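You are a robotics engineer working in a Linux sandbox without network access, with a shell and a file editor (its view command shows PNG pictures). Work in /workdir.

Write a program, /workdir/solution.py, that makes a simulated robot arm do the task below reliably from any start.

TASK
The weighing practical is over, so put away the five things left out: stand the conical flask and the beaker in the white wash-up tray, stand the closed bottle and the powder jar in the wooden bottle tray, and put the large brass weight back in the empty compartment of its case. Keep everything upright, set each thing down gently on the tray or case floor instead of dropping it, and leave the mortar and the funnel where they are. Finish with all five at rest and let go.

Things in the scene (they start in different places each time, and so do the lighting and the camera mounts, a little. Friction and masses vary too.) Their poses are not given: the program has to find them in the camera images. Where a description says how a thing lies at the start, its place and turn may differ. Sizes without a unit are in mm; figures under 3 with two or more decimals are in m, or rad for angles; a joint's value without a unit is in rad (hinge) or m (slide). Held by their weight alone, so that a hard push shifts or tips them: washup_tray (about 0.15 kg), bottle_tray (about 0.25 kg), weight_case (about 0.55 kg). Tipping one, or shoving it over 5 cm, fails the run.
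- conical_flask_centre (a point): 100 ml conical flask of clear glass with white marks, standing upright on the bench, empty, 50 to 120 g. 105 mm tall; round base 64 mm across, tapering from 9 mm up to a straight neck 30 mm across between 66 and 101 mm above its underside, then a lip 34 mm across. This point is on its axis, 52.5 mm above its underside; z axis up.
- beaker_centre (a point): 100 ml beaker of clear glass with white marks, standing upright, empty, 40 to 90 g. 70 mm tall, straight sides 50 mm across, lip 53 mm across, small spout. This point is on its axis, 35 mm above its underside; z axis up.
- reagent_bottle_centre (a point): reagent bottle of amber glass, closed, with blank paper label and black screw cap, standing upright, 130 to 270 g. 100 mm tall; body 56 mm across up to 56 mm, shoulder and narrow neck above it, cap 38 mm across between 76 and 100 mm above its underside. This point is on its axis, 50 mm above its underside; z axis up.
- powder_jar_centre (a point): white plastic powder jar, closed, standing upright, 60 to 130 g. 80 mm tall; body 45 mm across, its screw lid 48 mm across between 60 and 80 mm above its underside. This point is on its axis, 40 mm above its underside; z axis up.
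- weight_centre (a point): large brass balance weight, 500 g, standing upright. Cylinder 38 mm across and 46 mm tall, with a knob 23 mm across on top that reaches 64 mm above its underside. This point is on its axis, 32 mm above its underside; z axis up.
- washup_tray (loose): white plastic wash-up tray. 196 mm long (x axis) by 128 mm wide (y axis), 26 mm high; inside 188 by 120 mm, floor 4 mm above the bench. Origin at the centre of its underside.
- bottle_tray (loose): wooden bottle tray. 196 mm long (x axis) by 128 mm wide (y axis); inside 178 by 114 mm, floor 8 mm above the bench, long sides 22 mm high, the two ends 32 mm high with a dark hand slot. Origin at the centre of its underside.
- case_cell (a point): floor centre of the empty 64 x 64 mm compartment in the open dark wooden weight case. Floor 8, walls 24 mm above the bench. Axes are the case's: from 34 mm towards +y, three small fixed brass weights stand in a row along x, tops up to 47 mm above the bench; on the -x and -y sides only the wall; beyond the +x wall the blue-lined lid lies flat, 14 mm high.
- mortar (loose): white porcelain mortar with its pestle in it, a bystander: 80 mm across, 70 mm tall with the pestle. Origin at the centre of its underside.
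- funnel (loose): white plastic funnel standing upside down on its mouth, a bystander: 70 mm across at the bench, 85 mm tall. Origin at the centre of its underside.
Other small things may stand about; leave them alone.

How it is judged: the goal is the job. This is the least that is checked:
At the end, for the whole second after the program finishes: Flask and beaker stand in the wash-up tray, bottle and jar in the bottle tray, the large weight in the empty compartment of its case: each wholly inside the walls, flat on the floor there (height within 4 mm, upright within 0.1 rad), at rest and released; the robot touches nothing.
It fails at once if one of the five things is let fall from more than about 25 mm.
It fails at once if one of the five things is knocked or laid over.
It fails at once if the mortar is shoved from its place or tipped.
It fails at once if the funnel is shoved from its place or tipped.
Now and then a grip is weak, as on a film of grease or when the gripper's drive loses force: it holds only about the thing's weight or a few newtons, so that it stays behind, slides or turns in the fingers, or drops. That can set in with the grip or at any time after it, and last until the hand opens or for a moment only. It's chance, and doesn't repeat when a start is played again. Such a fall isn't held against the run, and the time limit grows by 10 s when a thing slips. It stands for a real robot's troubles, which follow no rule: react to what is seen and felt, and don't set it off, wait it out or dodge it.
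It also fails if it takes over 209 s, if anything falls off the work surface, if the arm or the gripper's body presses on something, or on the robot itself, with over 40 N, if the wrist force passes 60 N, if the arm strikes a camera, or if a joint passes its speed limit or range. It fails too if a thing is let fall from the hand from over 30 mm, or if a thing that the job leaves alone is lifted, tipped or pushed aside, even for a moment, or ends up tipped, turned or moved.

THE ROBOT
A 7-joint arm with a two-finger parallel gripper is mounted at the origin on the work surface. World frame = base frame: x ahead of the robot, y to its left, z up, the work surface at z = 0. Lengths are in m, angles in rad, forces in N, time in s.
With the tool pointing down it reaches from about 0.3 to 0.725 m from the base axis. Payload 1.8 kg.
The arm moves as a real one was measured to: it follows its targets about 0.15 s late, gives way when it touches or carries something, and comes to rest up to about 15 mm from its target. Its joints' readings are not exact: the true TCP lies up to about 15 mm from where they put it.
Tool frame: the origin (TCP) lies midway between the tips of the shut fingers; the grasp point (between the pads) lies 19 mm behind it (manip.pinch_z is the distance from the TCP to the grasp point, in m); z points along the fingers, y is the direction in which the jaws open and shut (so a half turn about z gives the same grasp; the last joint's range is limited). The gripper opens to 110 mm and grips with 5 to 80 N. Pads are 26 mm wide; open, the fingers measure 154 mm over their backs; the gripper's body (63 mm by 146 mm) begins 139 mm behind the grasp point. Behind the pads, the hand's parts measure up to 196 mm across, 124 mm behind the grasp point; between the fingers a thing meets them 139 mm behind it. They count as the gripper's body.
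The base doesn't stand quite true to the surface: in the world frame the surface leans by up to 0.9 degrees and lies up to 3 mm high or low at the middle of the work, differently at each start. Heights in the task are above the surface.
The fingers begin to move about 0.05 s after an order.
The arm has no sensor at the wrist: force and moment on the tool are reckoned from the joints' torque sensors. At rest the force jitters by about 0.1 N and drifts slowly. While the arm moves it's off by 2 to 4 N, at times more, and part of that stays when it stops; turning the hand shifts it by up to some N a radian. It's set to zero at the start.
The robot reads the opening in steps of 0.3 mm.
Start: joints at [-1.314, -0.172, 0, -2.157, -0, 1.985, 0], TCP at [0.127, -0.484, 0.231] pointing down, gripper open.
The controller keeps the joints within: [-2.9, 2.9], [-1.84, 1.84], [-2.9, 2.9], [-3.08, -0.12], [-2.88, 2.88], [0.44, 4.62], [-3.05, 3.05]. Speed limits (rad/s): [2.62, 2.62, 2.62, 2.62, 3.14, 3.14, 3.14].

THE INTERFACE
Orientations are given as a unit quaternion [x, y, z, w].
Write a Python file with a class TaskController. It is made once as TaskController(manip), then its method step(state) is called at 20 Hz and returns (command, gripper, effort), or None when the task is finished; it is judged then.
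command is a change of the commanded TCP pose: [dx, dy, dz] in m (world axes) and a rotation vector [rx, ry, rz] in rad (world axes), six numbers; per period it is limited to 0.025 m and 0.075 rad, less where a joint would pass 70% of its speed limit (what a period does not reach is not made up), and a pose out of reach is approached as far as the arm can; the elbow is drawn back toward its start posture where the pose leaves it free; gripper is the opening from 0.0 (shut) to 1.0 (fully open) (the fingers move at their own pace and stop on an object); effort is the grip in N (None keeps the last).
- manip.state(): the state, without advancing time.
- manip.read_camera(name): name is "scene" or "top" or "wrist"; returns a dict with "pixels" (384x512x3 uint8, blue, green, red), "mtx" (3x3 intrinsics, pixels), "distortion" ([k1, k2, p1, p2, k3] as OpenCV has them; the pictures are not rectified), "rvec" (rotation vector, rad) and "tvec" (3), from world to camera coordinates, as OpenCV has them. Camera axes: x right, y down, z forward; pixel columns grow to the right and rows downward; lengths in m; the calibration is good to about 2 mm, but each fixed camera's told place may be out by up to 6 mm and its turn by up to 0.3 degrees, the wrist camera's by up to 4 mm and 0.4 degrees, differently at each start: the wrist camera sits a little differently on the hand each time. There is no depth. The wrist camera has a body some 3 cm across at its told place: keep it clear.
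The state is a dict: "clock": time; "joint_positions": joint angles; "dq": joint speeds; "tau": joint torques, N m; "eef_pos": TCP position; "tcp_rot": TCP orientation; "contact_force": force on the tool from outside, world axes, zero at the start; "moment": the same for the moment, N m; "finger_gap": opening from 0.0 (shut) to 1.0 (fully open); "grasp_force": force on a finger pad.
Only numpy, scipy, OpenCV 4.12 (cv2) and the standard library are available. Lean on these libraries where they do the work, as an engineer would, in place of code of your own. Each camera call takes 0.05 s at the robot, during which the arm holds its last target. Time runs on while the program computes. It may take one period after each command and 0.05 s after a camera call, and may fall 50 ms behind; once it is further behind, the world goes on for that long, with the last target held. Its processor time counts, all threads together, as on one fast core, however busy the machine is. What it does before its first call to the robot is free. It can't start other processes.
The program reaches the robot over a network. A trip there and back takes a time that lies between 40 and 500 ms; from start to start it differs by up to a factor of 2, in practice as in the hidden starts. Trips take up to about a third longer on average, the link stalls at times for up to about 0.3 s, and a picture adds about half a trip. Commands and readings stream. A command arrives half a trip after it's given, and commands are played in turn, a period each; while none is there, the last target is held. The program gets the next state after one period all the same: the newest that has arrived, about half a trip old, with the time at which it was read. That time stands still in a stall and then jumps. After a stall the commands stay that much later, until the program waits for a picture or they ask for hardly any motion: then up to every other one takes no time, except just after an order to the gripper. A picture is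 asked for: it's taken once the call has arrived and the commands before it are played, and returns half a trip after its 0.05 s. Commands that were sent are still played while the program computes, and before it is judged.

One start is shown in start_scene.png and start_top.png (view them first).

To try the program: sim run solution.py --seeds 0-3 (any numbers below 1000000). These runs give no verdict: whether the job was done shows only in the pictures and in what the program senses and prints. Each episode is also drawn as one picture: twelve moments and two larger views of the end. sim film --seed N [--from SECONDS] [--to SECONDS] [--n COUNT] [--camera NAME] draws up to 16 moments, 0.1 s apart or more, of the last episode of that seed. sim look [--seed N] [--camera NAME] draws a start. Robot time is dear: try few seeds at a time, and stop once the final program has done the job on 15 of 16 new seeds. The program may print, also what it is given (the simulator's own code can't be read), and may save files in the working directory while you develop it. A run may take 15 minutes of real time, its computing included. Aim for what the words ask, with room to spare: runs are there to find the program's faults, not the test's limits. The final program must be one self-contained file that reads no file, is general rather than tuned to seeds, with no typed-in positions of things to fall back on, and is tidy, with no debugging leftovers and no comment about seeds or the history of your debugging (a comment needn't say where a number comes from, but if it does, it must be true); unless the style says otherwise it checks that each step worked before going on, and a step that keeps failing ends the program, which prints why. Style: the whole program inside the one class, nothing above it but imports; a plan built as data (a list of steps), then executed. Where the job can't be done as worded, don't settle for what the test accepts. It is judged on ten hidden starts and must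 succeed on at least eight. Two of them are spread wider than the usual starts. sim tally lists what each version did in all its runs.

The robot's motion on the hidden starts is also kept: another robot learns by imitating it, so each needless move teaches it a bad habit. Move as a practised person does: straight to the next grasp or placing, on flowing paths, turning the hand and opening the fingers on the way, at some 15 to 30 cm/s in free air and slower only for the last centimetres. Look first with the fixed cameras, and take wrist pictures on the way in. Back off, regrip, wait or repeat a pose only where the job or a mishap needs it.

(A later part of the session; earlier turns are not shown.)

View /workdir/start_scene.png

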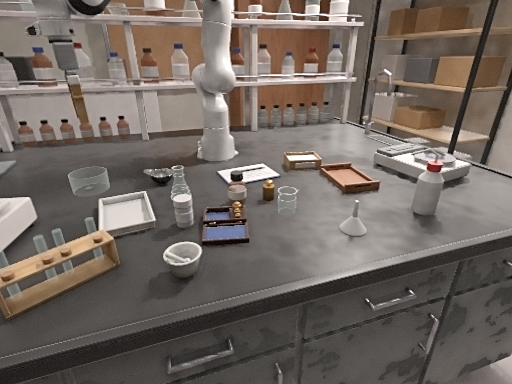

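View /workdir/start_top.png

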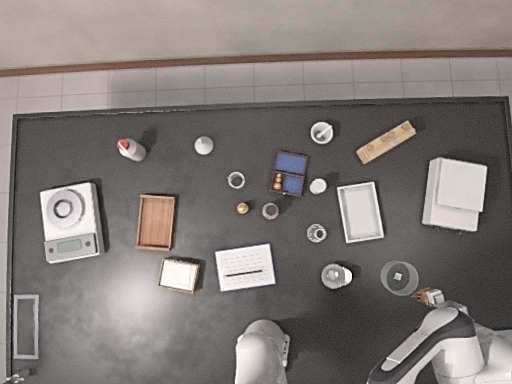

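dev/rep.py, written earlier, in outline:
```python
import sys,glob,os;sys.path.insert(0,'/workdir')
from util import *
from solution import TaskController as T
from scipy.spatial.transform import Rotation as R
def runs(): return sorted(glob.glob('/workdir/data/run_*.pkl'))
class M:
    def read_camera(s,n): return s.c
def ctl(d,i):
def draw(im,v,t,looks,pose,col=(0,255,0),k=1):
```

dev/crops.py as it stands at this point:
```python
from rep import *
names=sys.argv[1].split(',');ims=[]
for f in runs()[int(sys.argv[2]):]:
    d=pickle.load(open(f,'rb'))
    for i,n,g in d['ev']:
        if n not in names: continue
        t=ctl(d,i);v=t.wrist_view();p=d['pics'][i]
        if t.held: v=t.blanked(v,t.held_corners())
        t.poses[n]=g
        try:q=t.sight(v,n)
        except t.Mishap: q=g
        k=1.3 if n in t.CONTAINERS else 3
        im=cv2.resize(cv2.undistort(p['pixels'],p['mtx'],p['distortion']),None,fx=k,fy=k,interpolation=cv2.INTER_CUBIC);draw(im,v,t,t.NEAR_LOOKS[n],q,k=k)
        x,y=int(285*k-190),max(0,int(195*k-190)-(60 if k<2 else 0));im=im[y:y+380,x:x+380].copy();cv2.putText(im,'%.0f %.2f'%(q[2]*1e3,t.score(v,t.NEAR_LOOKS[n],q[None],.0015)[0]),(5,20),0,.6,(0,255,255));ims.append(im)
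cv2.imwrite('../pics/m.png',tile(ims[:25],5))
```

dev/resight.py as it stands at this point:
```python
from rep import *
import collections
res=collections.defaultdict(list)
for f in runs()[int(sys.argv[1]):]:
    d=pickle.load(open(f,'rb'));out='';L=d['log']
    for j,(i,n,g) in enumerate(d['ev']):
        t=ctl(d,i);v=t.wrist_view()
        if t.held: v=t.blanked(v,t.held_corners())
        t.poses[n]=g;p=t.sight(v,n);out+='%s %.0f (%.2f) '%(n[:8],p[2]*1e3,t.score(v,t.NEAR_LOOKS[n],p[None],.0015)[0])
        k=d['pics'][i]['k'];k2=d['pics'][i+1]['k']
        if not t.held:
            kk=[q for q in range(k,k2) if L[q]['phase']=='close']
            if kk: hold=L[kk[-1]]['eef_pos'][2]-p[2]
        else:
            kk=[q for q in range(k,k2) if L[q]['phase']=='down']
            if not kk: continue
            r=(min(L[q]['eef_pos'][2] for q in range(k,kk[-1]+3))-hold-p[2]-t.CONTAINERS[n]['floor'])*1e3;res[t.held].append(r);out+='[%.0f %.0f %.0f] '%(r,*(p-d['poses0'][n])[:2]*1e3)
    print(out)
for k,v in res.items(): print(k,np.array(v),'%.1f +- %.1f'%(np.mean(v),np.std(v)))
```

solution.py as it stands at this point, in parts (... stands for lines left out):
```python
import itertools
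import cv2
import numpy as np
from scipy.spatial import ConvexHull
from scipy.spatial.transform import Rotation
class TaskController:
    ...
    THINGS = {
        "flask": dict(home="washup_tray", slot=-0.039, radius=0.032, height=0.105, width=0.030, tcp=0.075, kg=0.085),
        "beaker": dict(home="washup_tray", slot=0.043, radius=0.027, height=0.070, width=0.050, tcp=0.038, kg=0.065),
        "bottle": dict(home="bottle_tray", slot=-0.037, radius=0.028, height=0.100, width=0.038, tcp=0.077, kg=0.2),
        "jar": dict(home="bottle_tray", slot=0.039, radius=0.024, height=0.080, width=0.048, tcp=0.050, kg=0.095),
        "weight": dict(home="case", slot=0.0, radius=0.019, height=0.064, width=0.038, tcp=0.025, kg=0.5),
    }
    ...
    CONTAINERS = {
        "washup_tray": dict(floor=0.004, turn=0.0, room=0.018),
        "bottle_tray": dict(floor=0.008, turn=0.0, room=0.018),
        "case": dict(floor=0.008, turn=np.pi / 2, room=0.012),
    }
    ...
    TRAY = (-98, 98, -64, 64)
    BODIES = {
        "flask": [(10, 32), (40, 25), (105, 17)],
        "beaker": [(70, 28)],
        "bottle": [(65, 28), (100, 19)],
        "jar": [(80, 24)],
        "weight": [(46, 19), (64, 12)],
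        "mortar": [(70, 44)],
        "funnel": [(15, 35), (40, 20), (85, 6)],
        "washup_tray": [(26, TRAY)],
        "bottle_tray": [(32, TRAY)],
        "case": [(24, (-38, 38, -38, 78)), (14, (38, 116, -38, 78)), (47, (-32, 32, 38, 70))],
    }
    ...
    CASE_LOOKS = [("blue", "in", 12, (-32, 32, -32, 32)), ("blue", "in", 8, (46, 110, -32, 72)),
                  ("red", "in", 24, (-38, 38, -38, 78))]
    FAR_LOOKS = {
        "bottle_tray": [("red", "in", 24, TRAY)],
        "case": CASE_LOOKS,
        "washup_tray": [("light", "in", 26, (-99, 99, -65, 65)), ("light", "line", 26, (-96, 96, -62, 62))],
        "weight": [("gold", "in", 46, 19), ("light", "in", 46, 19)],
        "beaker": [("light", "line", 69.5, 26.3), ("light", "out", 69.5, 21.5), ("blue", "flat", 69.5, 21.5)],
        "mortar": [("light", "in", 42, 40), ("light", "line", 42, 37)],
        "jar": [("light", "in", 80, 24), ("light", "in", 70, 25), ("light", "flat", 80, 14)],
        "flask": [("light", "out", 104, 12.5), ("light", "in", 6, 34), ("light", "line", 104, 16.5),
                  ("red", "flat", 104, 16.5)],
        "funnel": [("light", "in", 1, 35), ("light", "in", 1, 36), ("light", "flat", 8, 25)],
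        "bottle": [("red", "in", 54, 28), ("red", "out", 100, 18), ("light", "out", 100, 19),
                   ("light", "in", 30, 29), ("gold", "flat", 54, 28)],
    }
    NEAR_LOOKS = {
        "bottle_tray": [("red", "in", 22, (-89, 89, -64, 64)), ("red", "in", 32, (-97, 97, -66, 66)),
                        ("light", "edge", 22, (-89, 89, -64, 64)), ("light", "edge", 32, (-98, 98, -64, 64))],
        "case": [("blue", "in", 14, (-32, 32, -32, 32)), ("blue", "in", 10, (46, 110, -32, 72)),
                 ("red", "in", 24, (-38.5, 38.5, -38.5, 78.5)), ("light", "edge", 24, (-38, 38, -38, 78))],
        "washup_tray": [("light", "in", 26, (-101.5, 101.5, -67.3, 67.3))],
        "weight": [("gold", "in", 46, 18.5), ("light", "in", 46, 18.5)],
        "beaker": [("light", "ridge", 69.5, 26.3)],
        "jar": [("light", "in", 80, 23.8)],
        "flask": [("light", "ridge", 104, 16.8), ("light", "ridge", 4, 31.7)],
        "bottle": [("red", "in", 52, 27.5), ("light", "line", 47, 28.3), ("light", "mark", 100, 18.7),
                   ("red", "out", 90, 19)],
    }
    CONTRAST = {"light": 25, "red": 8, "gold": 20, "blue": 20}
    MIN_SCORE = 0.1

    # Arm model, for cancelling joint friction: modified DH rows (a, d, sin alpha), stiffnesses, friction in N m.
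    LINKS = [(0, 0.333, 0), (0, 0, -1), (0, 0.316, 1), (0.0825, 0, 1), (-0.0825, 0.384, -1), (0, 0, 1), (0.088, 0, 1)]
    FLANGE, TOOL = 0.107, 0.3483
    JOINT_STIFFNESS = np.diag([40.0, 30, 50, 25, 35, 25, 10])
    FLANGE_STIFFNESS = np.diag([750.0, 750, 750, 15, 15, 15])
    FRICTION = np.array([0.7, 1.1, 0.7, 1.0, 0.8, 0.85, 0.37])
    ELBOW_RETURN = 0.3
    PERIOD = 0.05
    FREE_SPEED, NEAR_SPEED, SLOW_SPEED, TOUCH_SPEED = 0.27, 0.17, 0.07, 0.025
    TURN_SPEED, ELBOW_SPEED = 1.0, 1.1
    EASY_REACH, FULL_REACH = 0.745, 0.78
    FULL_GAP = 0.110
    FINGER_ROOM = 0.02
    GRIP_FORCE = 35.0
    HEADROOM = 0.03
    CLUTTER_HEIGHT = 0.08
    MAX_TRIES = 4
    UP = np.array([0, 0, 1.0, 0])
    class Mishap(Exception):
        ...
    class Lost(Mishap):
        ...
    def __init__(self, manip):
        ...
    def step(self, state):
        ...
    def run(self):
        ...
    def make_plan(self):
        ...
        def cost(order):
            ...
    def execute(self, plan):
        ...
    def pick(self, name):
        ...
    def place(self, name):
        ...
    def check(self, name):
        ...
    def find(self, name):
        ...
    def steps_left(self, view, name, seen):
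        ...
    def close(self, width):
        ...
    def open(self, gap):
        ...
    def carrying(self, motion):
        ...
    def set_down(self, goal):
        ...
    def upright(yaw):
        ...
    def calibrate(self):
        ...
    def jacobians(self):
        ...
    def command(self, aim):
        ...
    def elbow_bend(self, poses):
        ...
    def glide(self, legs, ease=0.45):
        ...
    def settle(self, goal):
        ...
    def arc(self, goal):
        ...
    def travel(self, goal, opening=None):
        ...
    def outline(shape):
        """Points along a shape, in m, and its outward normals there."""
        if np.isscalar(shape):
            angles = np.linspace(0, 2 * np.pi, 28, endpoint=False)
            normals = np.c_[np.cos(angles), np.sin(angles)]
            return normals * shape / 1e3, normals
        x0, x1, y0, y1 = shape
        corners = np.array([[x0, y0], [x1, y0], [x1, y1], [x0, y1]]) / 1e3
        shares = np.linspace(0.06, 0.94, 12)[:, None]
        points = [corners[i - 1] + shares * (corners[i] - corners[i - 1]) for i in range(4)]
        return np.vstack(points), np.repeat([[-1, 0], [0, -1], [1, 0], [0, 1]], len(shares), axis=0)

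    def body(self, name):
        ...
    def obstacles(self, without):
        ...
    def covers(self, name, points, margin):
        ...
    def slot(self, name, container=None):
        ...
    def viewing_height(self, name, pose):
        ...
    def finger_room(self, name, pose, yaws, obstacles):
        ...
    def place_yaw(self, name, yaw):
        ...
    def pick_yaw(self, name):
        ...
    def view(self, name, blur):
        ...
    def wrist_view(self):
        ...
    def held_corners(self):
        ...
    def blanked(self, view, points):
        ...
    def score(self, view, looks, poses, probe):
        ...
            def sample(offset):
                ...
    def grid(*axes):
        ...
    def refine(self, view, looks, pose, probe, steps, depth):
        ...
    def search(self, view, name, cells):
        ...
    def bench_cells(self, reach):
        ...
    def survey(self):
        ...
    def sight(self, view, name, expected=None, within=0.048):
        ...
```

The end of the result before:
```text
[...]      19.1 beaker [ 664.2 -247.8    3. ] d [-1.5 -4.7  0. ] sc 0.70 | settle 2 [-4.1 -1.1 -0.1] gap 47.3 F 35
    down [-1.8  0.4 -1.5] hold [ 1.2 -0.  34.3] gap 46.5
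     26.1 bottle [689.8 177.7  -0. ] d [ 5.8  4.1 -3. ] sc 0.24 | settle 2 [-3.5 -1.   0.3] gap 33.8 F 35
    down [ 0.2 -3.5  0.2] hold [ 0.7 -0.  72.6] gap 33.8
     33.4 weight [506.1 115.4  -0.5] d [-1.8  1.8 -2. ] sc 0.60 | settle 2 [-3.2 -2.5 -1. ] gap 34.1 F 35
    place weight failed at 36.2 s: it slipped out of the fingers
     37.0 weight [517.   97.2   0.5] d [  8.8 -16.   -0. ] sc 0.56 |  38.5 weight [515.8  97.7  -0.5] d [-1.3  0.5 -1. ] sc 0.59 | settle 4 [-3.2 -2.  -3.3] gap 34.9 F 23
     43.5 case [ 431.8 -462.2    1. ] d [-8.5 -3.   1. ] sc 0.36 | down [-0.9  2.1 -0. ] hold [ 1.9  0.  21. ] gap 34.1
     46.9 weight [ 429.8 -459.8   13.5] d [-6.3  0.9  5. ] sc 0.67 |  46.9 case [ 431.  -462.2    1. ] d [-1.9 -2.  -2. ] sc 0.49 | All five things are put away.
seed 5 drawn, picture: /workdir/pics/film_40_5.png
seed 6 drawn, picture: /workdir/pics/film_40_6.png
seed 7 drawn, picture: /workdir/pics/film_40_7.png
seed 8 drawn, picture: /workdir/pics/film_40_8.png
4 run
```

```bash
cd /workdir/dev; python3 rep.py ../data/run_223216_464.pkl; cp ../pics/m.png ../pics/m0.png;  python3 rep.py ../data/run_223217_982.pkl; python3 -c "
from rep import *
L=pickle.load(open('../data/run_223216_309.pkl','rb'))['log']
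for l in L:
  if 34.6<l['clock']<36.6: print('%.2f'%l['clock'],l['aim']*1e3,l['eef_pos']*1e3,l['contact_force'],'%.1f %.1f'%(l['finger_gap']*110,l['grasp_force']))
"
```

View /workdir/pics/m0.png

View /workdir/pics/m.png

```text
34.62 [506.1 115.4  24.5 744.2] [501.2 113.8  51.3] [ 9.9  5.  -2.5] 78.0 0.0
34.69 [506.1 115.4  24.5 744.2] [501.1 113.4  39.8] [ 9.3  5.4 -1.9] 78.0 0.0
34.74 [506.1 115.4  24.5 744.2] [501.5 113.2  32.7] [ 9.7  5.9 -1. ] 78.0 0.0
34.79 [506.1 115.4  24.5 744.2] [502.2 113.   27.3] [ 9.2  5.6 -1.3] 78.0 0.0
34.84 [506.1 115.4  24.5 744.2] [502.9 113.   23.5] [ 9.9  4.8 -0.5] 78.0 0.0
34.88 [506.1 115.4  24.5 744.2] [503.3 113.   21.5] [ 9.5  5.  -0.6] 78.0 0.0
34.90 [506.1 115.4  24.5 744.2] [503.5 113.   21.1] [ 9.7  4.8 -0.7] 78.0 0.0
34.99 [506.1 115.4  24.5 744.2] [504.3 113.3  20.5] [9.8 4.5 0.7] 78.0 0.0
35.02 [506.1 115.4  24.5 744.2] [504.7 113.4  20.7] [9.8 4.6 0.3] 78.0 0.0
35.09 [506.1 115.4  24.5 744.2] [505.  113.5  20.7] [9.9 5.  0.8] 78.0 0.0
35.14 [506.1 115.4  24.5 744.2] [505.1 113.6  20.7] [10.1  4.9  0.8] 75.5 0.0
35.17 [506.1 115.4  24.5 744.2] [505.1 113.6  20.7] [10.1  5.1  0.9] 73.8 0.0
35.21 [506.1 115.4  24.5 744.2] [505.2 113.6  20.7] [10.1  5.1  0.8] 68.2 0.0
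35.29 [506.1 115.4  24.5 744.2] [505.2 113.6  20.7] [10.3  5.   0.8] 59.4 0.0
35.34 [506.1 115.4  24.5 744.2] [505.2 113.6  20.7] [10.   5.   0.8] 52.7 0.0
35.38 [506.1 115.4  24.5 744.2] [505.2 113.7  20.7] [10.1  4.9  0.8] 47.0 0.0
35.40 [506.1 115.4  24.5 744.2] [505.2 113.7  20.7] [10.   4.8  0.9] 44.2 0.0
35.49 [506.1 115.4  24.8 744.2] [505.3 113.8  20.7] [ 9.9  4.7 -0.3] 34.1 35.0
35.54 [506.1 115.4  25.9 744.2] [505.3 113.8  20.7] [10.   5.   0.2] 33.8 35.0
35.59 [506.1 115.3  28.8 744.4] [505.3 113.8  20.7] [10.   4.8  0.4] 33.8 35.0
35.63 [506.  114.5  33.7 745.2] [505.3 113.8  20.7] [9.9 4.8 0.8] 33.8 35.0
35.67 [505.7 112.4  40.5 747.6] [505.3 113.8  20.7] [9.8 4.8 1.2] 34.7 22.5
35.74 [505.3 108.4  48.5 752.1] [505.3 113.8  20.7] [9.6 4.9 1.3] 34.9 19.7
35.78 [504.6 102.   56.8 759.2] [505.3 113.8  20.7] [9.9 4.8 1.5] 34.9 19.6
35.83 [503.6  93.4  64.7 768.9] [505.3 113.8  20.7] [9.3 4.6 0.8] 34.9 19.6
35.88 [502.4  83.   71.6 780.5] [505.7 113.9  21. ] [ 9.5  5.  -0.7] 34.9 19.6
35.92 [501.1  71.4  77.9 793.4] [506.1 114.1  21.5] [ 9.4  5.4 -1.8] 34.9 19.6
35.99 [499.7  59.5  83.9 806.8] [507.6 114.7  23.9] [ 9.1  5.1 -2. ] 34.7 19.6
36.02 [498.4  47.5  89.9 820.3] [508.  114.9  25.9] [ 8.8  5.7 -3.2] 34.7 19.6
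36.09 [497.   35.4  95.9 833.7] [508.2 114.5  32.2] [ 9.   7.8 -3.1] 34.1 19.6
36.13 [495.6  23.4 101.8 847.2] [508.3 113.2  37.9] [10.1  8.5 -4.3] 33.2 19.6
36.19 [495.6  23.5 102.  847.2] [508.6 109.2  47.6] [ 9.1  8.5 -2.5] 22.3 0.4
36.23 [495.6  24.2 103.  847.2] [508.6 104.3  55.4] [ 9.4  8.8 -4. ] 15.8 19.3
36.29 [495.4  25.9 105.4 847.2] [508.6  94.3  66.9] [ 9.4  8.  -0.3] 7.6 0.0
36.33 [495.   28.9 109.9 847.2] [509.   84.5  75.1] [8.9 8.  0.7] 3.1 0.0
36.38 [494.6  33.5 116.6 847.2] [509.1  73.1  82.8] [10.4  6.7 -0. ] 1.4 0.0
36.43 [493.9  39.4 125.2 847.2] [508.2  55.7  92. ] [10.   6.   0.4] 0.6 0.0
36.49 [493.2  46.4 135.4 847.2] [506.3  38.6  99.6] [ 9.3  5.4 -0.4] 0.6 0.0
36.54 [492.4  53.9 146.3 847.2] [503.9  25.4 104.7] [9.3 3.6 1.5] 0.6 0.0
36.59 [491.6  61.5 157.3 847.2] [501.   16.3 107.6] [9.6 1.9 0.7] 0.6 0.0
```

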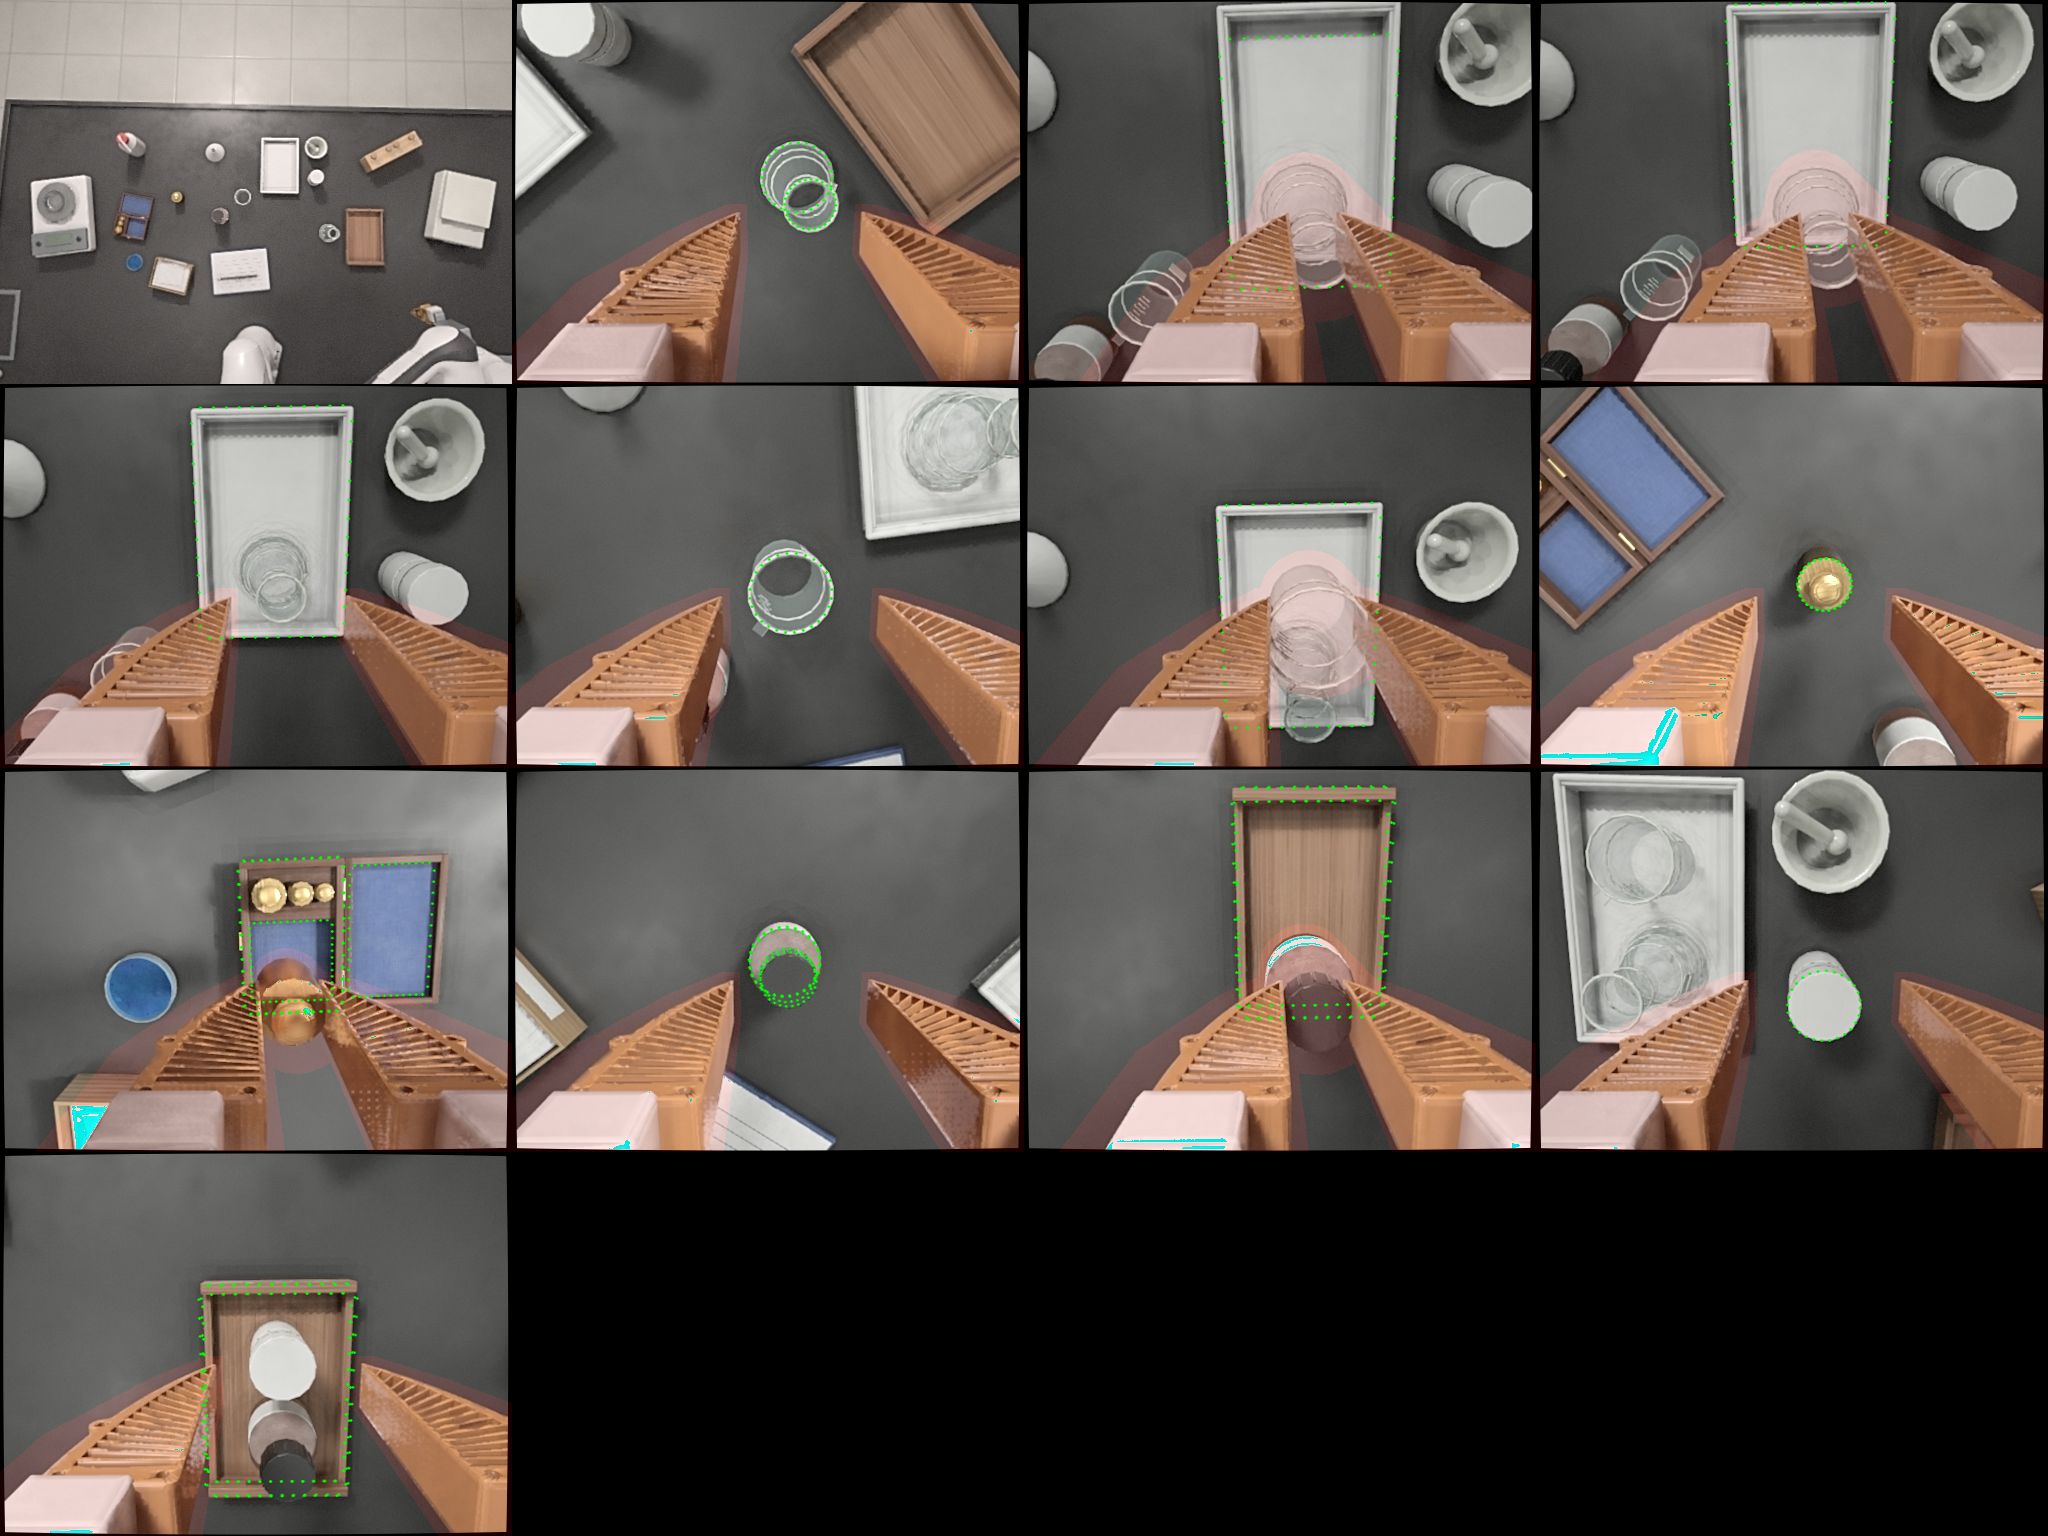

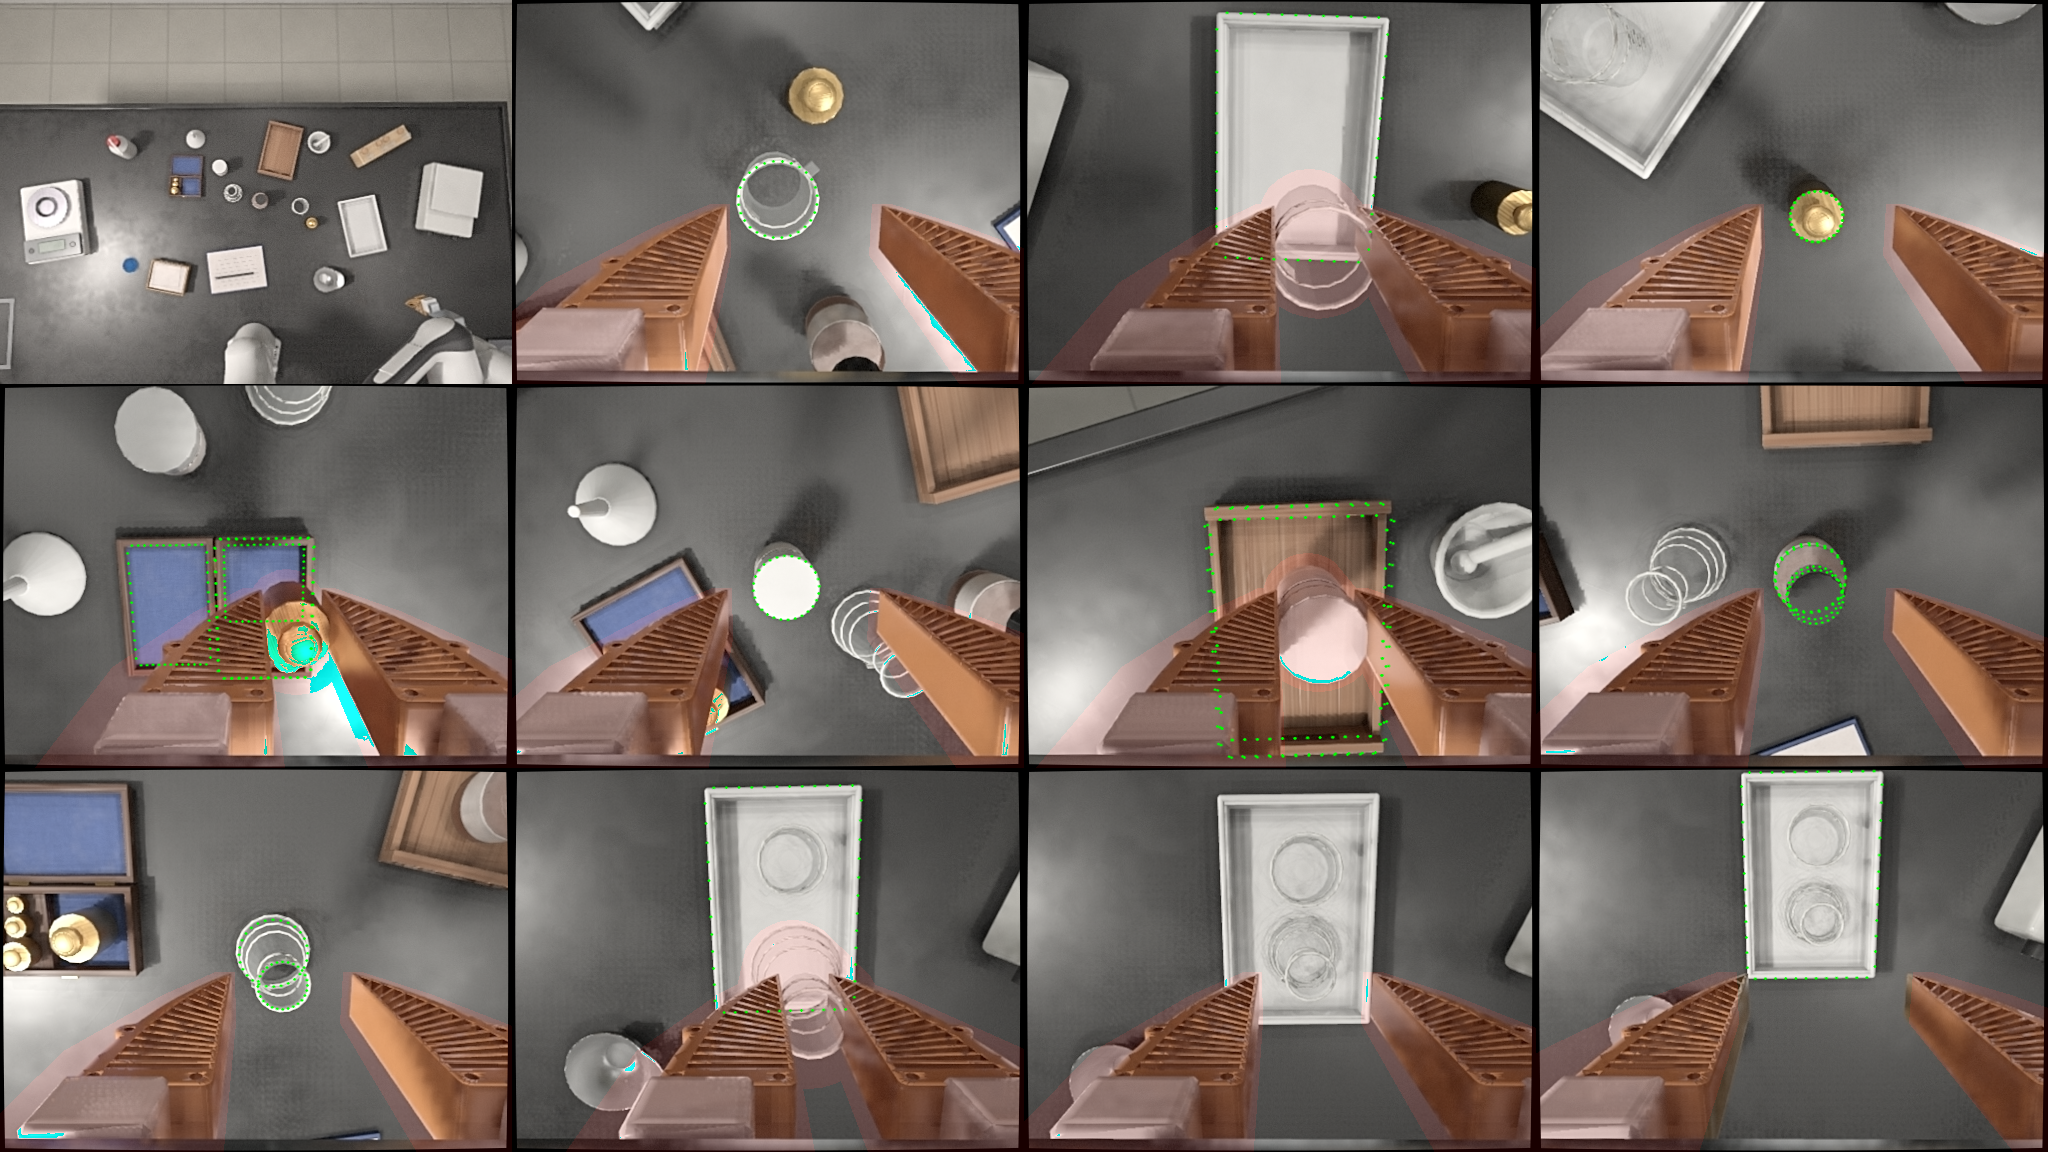

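```bash
cd /workdir/dev; cat > scan.py <<'E'
from rep import *
D=[pickle.load(open(f,'rb')) for f in runs()]
def views(name):
    for d in D:
        zs=[];c=[]
        for i,n,g in d['ev']:
            t=ctl(d,i)
            if n in t.THINGS and t.covers(t.THINGS[n]['home'],g[None],.03)[0]: continue
            if n not in (name,'beaker','jar','weight'): continue
            v=t.wrist_view()
            if t.held: v=t.blanked(v,t.held_corners())
            t.poses[n]=g;p=t.sight(v,n)
            if n in('beaker','jar','weight'): zs.append(p[2])
            if n==name: c.append((t,v,p))
        for t,v,p in c:
            L=t.NEAR_LOOKS[name];ray=p[:3]+[0,0,L[0][2]/1e3]-v['eye']
            if name in('flask','bottle'): p=p+np.r_[ray/ray[2]*(np.mean(zs)-p[2]),0];p,_=t.refine(v,L,p,.0015,[.001,.0005,.0005,.00025],False)
            yield t,v,p
ims=[]
for name,ch,kind in [('flask','light','line'),('beaker','light','line'),('bottle','light','line'),('bottle','light','mark'),('bottle','red','in'),('bottle','red','out'),('bottle','light','in')]:
    V=list(views(name));zs=np.arange(0,112,2);rs=np.arange(12,36,.4)
    S=np.array([[np.mean([t.score(v,[(ch,kind,z,r)],p[None],.0015)[0] for t,v,p in V]) for r in rs] for z in zs])
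    from scipy.ndimage import maximum_filter
    pk=np.argwhere((S==maximum_filter(S,5))&(S>0.05));print(name,ch,kind,sorted([(round(float(S[a,b]),2),int(zs[a]),round(float(rs[b]),1)) for a,b in pk])[::-1][:7])
for i in range(0,30):
    c=load(i)['wrist'];m=M();m.c=c;t=T(m);v=t.view('wrist',.9);g=(v['channels']['gold']>22).astype(np.uint8);o=[]
    for x0 in (165,360):
        r,cc=np.nonzero(g[190:250,x0:x0+60]);k=r<=r.min()+1;o+=[cc[k].mean()+x0,r.min()+190]
    print(np.array(o),end=' ')
E
python3 scan.py
```

```text
flask light line [(0.59, 104, 16.8), (0.37, 34, 23.6), (0.3, 20, 27.6), (0.3, 2, 31.6), (0.21, 78, 15.6), (0.09, 88, 13.2)]
beaker light line [(0.67, 70, 26.4), (0.29, 50, 24.4)]
bottle light line []
bottle light mark [(0.52, 100, 18.8), (0.52, 34, 29.2), (0.49, 50, 28.4), (0.21, 104, 35.2), (0.18, 0, 12.0)]
bottle red in [(0.33, 62, 28.0), (0.17, 36, 33.2), (0.1, 6, 30.0)]
bottle red out [(0.3, 84, 19.2)]
bottle light in [(0.44, 38, 29.6), (0.22, 62, 26.0), (0.11, 102, 16.0), (0.11, 72, 33.2), (0.08, 94, 24.8), (0.07, 92, 30.4), (0.07, 84, 28.8)]
[190.2 219.  391.8 217. ] [184.1 218.  385.4 221. ] [188.5 215.  391.3 214. ] [191.3 218.  390.  219. ] [187.5 213.  388.8 214. ] [190.9 208.  389.8 208. ] [186.  216.  389.1 214. ] [189.4 217.  393.1 216. ] [187.5 215.  386.5 217. ] [186.4 217.  391.8 214. ] [192.4 219.  390.4 218. ] [184.  218.  382.8 216. ] [186.9 213.  390.8 213. ] [190.  216.  394.4 214. ] [189.5 218.  391.7 216. ] [177.5 217.  385.8 215. ] [186.6 219.  393.4 220. ] [185.6 212.  390.  211. ] [189.8 219.  393.3 221. ] [187.7 215.  388.3 215. ] [183.9 215.  385.  215. ] [188.2 213.  392.2 212. ] [190.2 216.  390.9 215. ] [188.5 218.  394.1 218. ] [183.7 208.  383.8 207. ] [183.2 218.  386.2 216. ] [186.4 221.  387.6 220. ] [184.4 211.  388.1 209. ] [193.  214.  394.9 212. ] [189.4 219.  390.8 217. ]
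```

```bash
cd /workdir; python3 - <<'E'
import sys;sys.path.insert(0,'dev')
from rep import *
d=pickle.load(open(runs()[-1],'rb'));P=d['t2p']
for u in [(187.5,215.6),(389.7,214.9)]:
    q=np.linalg.solve(P[:,[0,1,3]],[*u,1]);print(q/q[2]*1e3)
s=open('solution.py').read()
def between(a,b,new):
    global s
    i=s.index(a);j=s.index(b,i) if b else len(s);s=s[:i]+new+s[j:]
between('    NEAR_LOOKS','    CONTRAST','''    NEAR_LOOKS = {
        "bottle_tray": [("red", "in", 22, (-89, 89, -64, 64, "y")), ("light", "edge", 22, (-89, 89, -64, 64, "y")),
                        ("red", "in", 32, (-98, 98, -64, 64, "x")), ("light", "edge", 32, (-98, 98, -64, 64, "x")),
                        ("light", "out", 22, (-89, 89, -57, 57, "y"))],
        "case": [("blue", "in", 14, (-32, 32, -32, 32)), ("blue", "in", 10, (46, 110, -32, 72)),
                 ("red", "in", 24, (-38.5, 38.5, -38.5, 78.5)), ("light", "edge", 24, (-38, 38, -38, 78))],
        "washup_tray": [("light", "in", 26, (-101.3, 101.3, -67.2, 67.2))],
        "weight": [("gold", "in", 46, 18.5), ("light", "in", 46, 18.5)],
        "beaker": [("light", "ridge", 70, 26.4), ("light", "ridge", 50, 24.4)],
        "jar": [("light", "in", 80, 23.9)],
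        "flask": [("light", "ridge", z, r) for z, r in ((104, 16.8), (78, 15.6), (34, 23.6), (20, 27.6), (2, 31.6))],
        "bottle": [("red", "in", 60, 28), ("red", "out", 84, 19.2), ("light", "mark", 50, 28.4),
                   ("light", "mark", 100, 18.8)],
    }
''')
between('        x0, x1, y0, y1 = shape','    def body','''        x0, x1, y0, y1, facing = (*shape, "xy")[:5]
        corners = np.array([[x0, y0], [x1, y0], [x1, y1], [x0, y1]]) / 1e3
        shares = np.linspace(0.06, 0.94, 12)[:, None]
        sides = [i for i in range(4) if "xy"[i % 2] in facing]
        points = [corners[i - 1] + shares * (corners[i] - corners[i - 1]) for i in sides]
        return np.vstack(points), np.repeat(np.array([[-1, 0], [0, -1], [1, 0], [0, 1]])[sides], len(shares), axis=0)

''')
open('solution.py','w').write(s)
E
cd dev; python3 - <<'E'
s=open('resight.py').read()
s=s.replace("        k=d['pics'][i]['k'];k2=d['pics'][i+1]['k']","        if i+1>=len(d['pics']): continue\n        k=d['pics'][i]['k'];k2=d['pics'][i+1]['k']")
s=s.replace("'[%.0f %.0f %.0f] '%(r,*(p-d['poses0'][n])[:2]*1e3)","'[%.0f %.0f %.0f %.0f] '%(r,*(p-d['poses0'][n])[[0,1,3]]*1e3)")
s=s.replace("if kk: hold=","if kk and t.covers(t.THINGS.get(n,{}).get('home','case'),g[None],0)[0]==False and n in t.THINGS: hold=")
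s=s.replace("    for j,(i,n,g) in enumerate(d['ev']):\n","    for j,(i,n,g) in enumerate(d['ev']):\n        if not d['pics'][i]['held'] and n in T.CONTAINERS: continue\n")
s=s.replace("for k,v in res","for k,v in res").replace("if not kk: continue","if not kk: continue\n            kk=[q for q in kk if q-k<=kk.index(q)+kk[0]-k]")
open('resight.py','w').write(s)
E
python3 resight.py 0; python3 crops.py bottle_tray,case 1
```

View /workdir/pics/m.png

```text
[  10.3  -59.3 1000. ]
[  10.7   58.3 1000. ]
flask 4 (0.43) washup_t 4 (0.55) [-1 -8 -14 15] weight 12 (0.57) case 5 (0.36) [7 -3 -10 -22] bottle 4 (0.44) bottle_t 11 (0.44) [-5 -7 0 25] bottle_t 9 (0.46) [-4 -6 0 25] bottle_t 9 (0.46) [-5 -6 0 25] jar 9 (0.73) bottle_t 9 (0.33) [2 -4 -2 20] beaker 4 (0.50) washup_t 4 (0.54) [-5 -7 -16 13] 
bottle 3 (0.47) bottle_t 3 (0.37) [-1 20 13 5] weight -1 (0.53) case -4 (0.29) [3 -5 -8 -3] beaker -2 (0.51) washup_t 2 (0.52) [1 6 -6 3] flask -1 (0.41) washup_t 6 (0.58) [-3 6 -6 10] jar -1 (0.76) bottle_t 1 (0.37) [0 20 11 13] 
jar -1 (0.80) bottle_t 2 (0.29) [-5 3 6 22] beaker -2 (0.44) washup_t 5 (0.49) [-6 9 -11 8] weight 1 (0.57) case -1 (0.30) [1 9 -8 -12] flask -1 (0.33) washup_t 4 (0.55) [-2 7 -11 22] bottle 4 (0.38) bottle 1 (0.38) bottle_t -1 (0.43) [0 4 7 25] 
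beaker 5 (0.60) washup_t 0 (0.50) [1 12 -18 8] flask -0 (0.39) washup_t 3 (0.56) [-4 11 -18 10] weight -1 (0.56) case 4 (0.26) [-4 5 -17 -8] case 4 (0.25) [-4 5 -17 -13] bottle 3 (0.40) bottle_t 3 (0.39) [4 6 -16 2] jar -1 (0.80) bottle_t 2 (0.33) [-3 16 -16 -8] 
weight -2 (0.59) case -5 (0.27) [4 -4 -7 -5] case 2 (0.29) [-3 -5 -7 -8] flask 4 (0.38) washup_t -2 (0.55) [-2 -12 -17 5] jar -3 (0.79) bottle_t 3 (0.41) [-0 2 7 -2] beaker 1 (0.54) washup_t -1 (0.52) [-5 -10 -18 13] bottle -2 (0.43) bottle_t 1 (0.47) [5 5 8 -5] 
jar 1 (0.80) bottle_t 1 (0.40) [-2 9 4 22] flask 3 (0.38) washup_t 4 (0.55) [-2 4 -6 13] beaker -0 (0.53) bottle 2 (0.42) weight -1 (0.60) weight 0 (0.56) weight -1 (0.59) case 1 (0.36) [-0 -4 -6 -10] weight 14 (0.67) 
Traceback (most recent call last):
  File "/workdir/dev/resight.py", line 10, in <module>
    t.poses[n]=g;p=t.sight(v,n);out+='%s %.0f (%.2f) '%(n[:8],p[2]*1e3,t.score(v,t.NEAR_LOOKS[n],p[None],.0015)[0])
                   ~~~~~~~^^^^^
  File "/workdir/solution.py", line 656, in sight
    raise self.Lost(f"the wrist camera does not see the {name}")
solution.TaskController.Lost: the wrist camera does not see the flask
```

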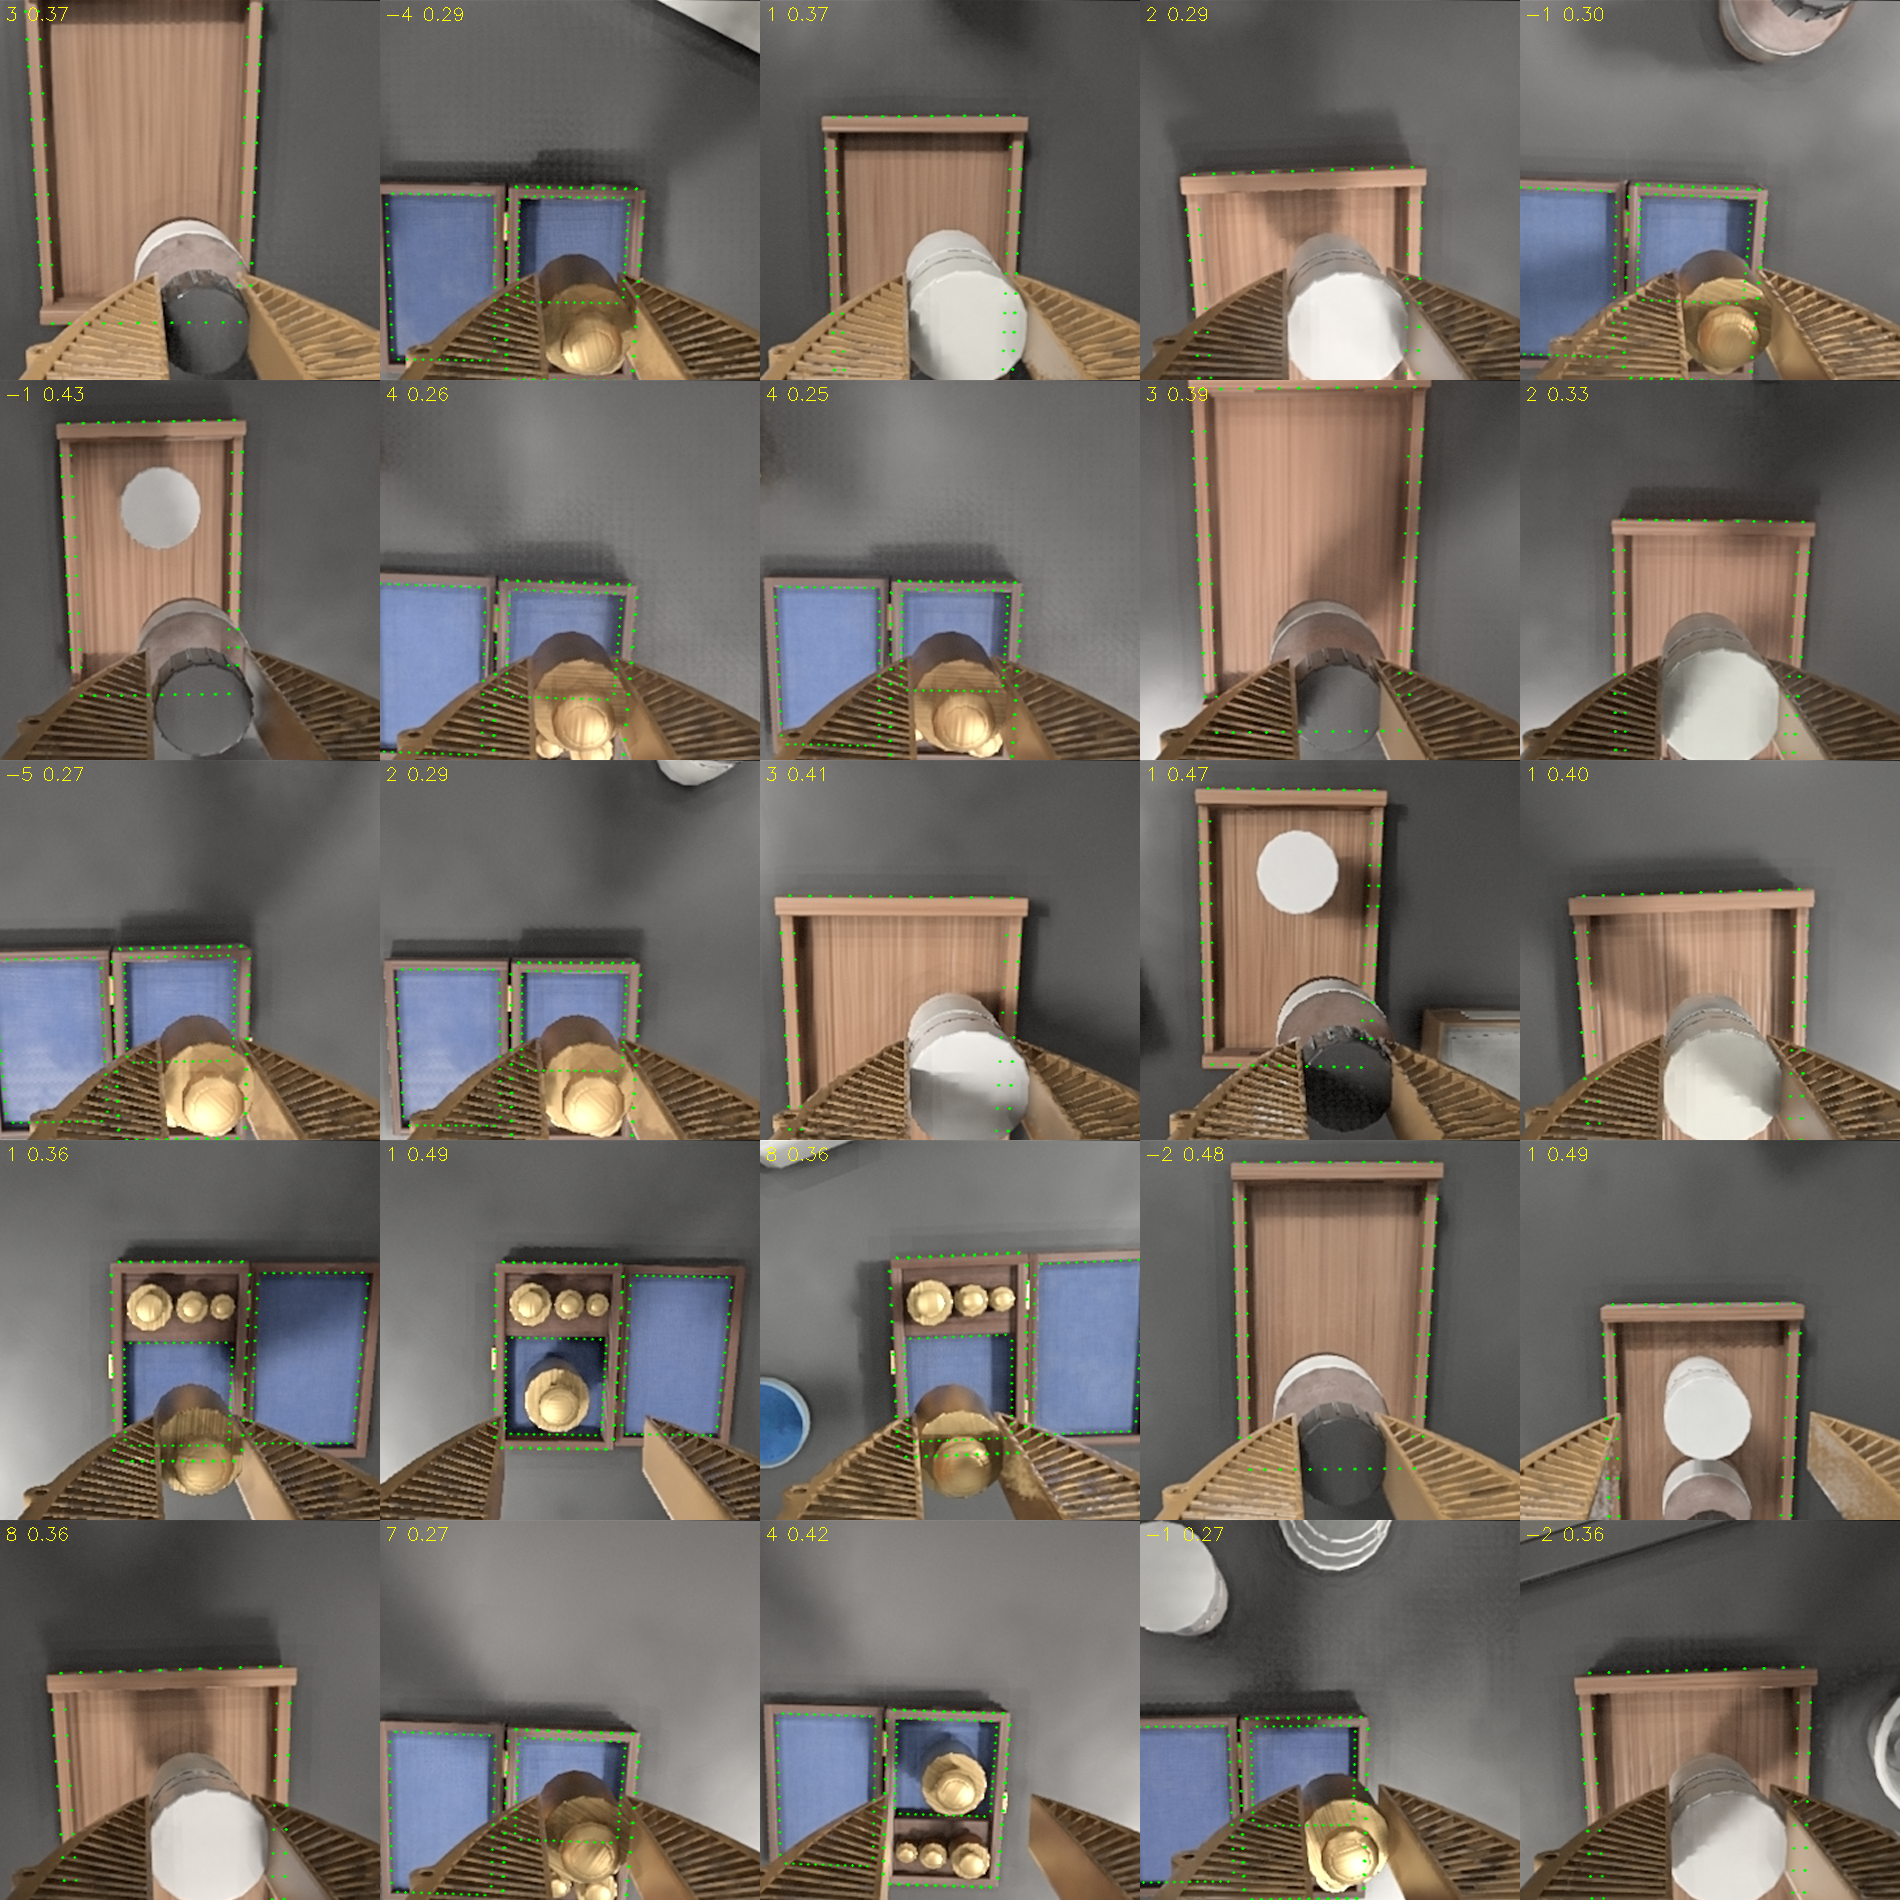

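```bash
cd /workdir/dev; wc -l ../solution.py; cat > white.py <<'E'
from rep import *
for f in runs():
  d=pickle.load(open(f,'rb'))
  for i,p in enumerate(d['pics']):
    if i<2 or p['name']!='wrist' or p['held']: continue
    t=ctl(d,i)
    if not t.covers('washup_tray',t.aim[None],0.0)[0]: continue
    v=t.wrist_view()
    try: tray=t.sight(v,'washup_tray')
    except: continue
    L=v['channels']['light'];v['channels']['detail']=cv2.GaussianBlur(abs(cv2.Laplacian(L,cv2.CV_32F)),(0,0),.7);t.CONTRAST=dict(t.CONTRAST,detail=1.5,faint=4);v['channels']['faint']=L
    for n in ['flask','beaker']:
      g=t.slot(n,tray);o=np.arange(-.03,.03,.001);P=g+t.grid(o,o,[0],[0]);out=''
      for ch,kind,pr in [('light','ridge',.003),('faint','ridge',.002),('faint','mark',.001),('detail','line',.003)]:
        sc=t.score(v,[(ch,kind,z,r) for _,_,z,r in t.NEAR_LOOKS[n]],P,pr);q=P[sc.argmax()];far=np.linalg.norm(P-q,axis=1)>.012
        out+='%s %.2f/%.2f/%.2f   '%((q-g)[:2]*1e3,sc.max(),sc[far].max(),np.median(sc))
      print(f[-8:],i,n,out)
E
python3 white.py
```

```text
659 ../solution.py
_795.pkl 14 flask [-2. -1.] 0.19/0.05/-0.03   [-2. -1.] 0.34/0.08/-0.11   [-3. -2.] 0.74/0.66/0.52   [-2. -1.] 0.14/-0.09/-0.25   
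_795.pkl 14 beaker [8. 1.] 0.12/0.08/-0.02   [8. 1.] 0.24/0.15/-0.09   [ 6. -2.] 0.72/0.59/0.49   [ 5. -2.] 0.29/-0.01/-0.21   
_464.pkl 5 flask [ 1. -4.] 0.10/0.09/-0.01   [ 1. -4.] 0.22/0.16/-0.06   [-1. -2.] 0.74/0.65/0.50   [-2. -1.] 0.07/-0.08/-0.24   
_464.pkl 5 beaker [27.  4.] 0.08/0.08/-0.03   [27.  3.] 0.17/0.13/-0.08   [24. 29.] 0.56/0.56/0.32   [ 23. -14.] 0.08/0.07/-0.12   
_982.pkl 11 flask [ 6. -1.] 0.07/0.06/-0.03   [ 5. -1.] 0.16/0.11/-0.10   [ 6. -4.] 0.72/0.62/0.52   [ 6. -5.] 0.04/-0.05/-0.23   
_982.pkl 11 beaker [-4. -3.] 0.13/0.05/-0.03   [-4. -3.] 0.27/0.12/-0.10   [-5. -5.] 0.77/0.64/0.49   [-3. -5.] 0.10/-0.03/-0.22   
_982.pkl 12 flask [ 7. -2.] 0.09/0.05/-0.03   [ 5. -5.] 0.21/0.07/-0.12   [ 7. -4.] 0.73/0.61/0.51   [ 6. -3.] -0.09/-0.11/-0.27   
_982.pkl 12 beaker [-2. -4.] 0.11/0.03/-0.03   [-2. -4.] 0.24/0.09/-0.12   [-3. -4.] 0.70/0.63/0.45   [-3. -4.] 0.27/-0.06/-0.23
```

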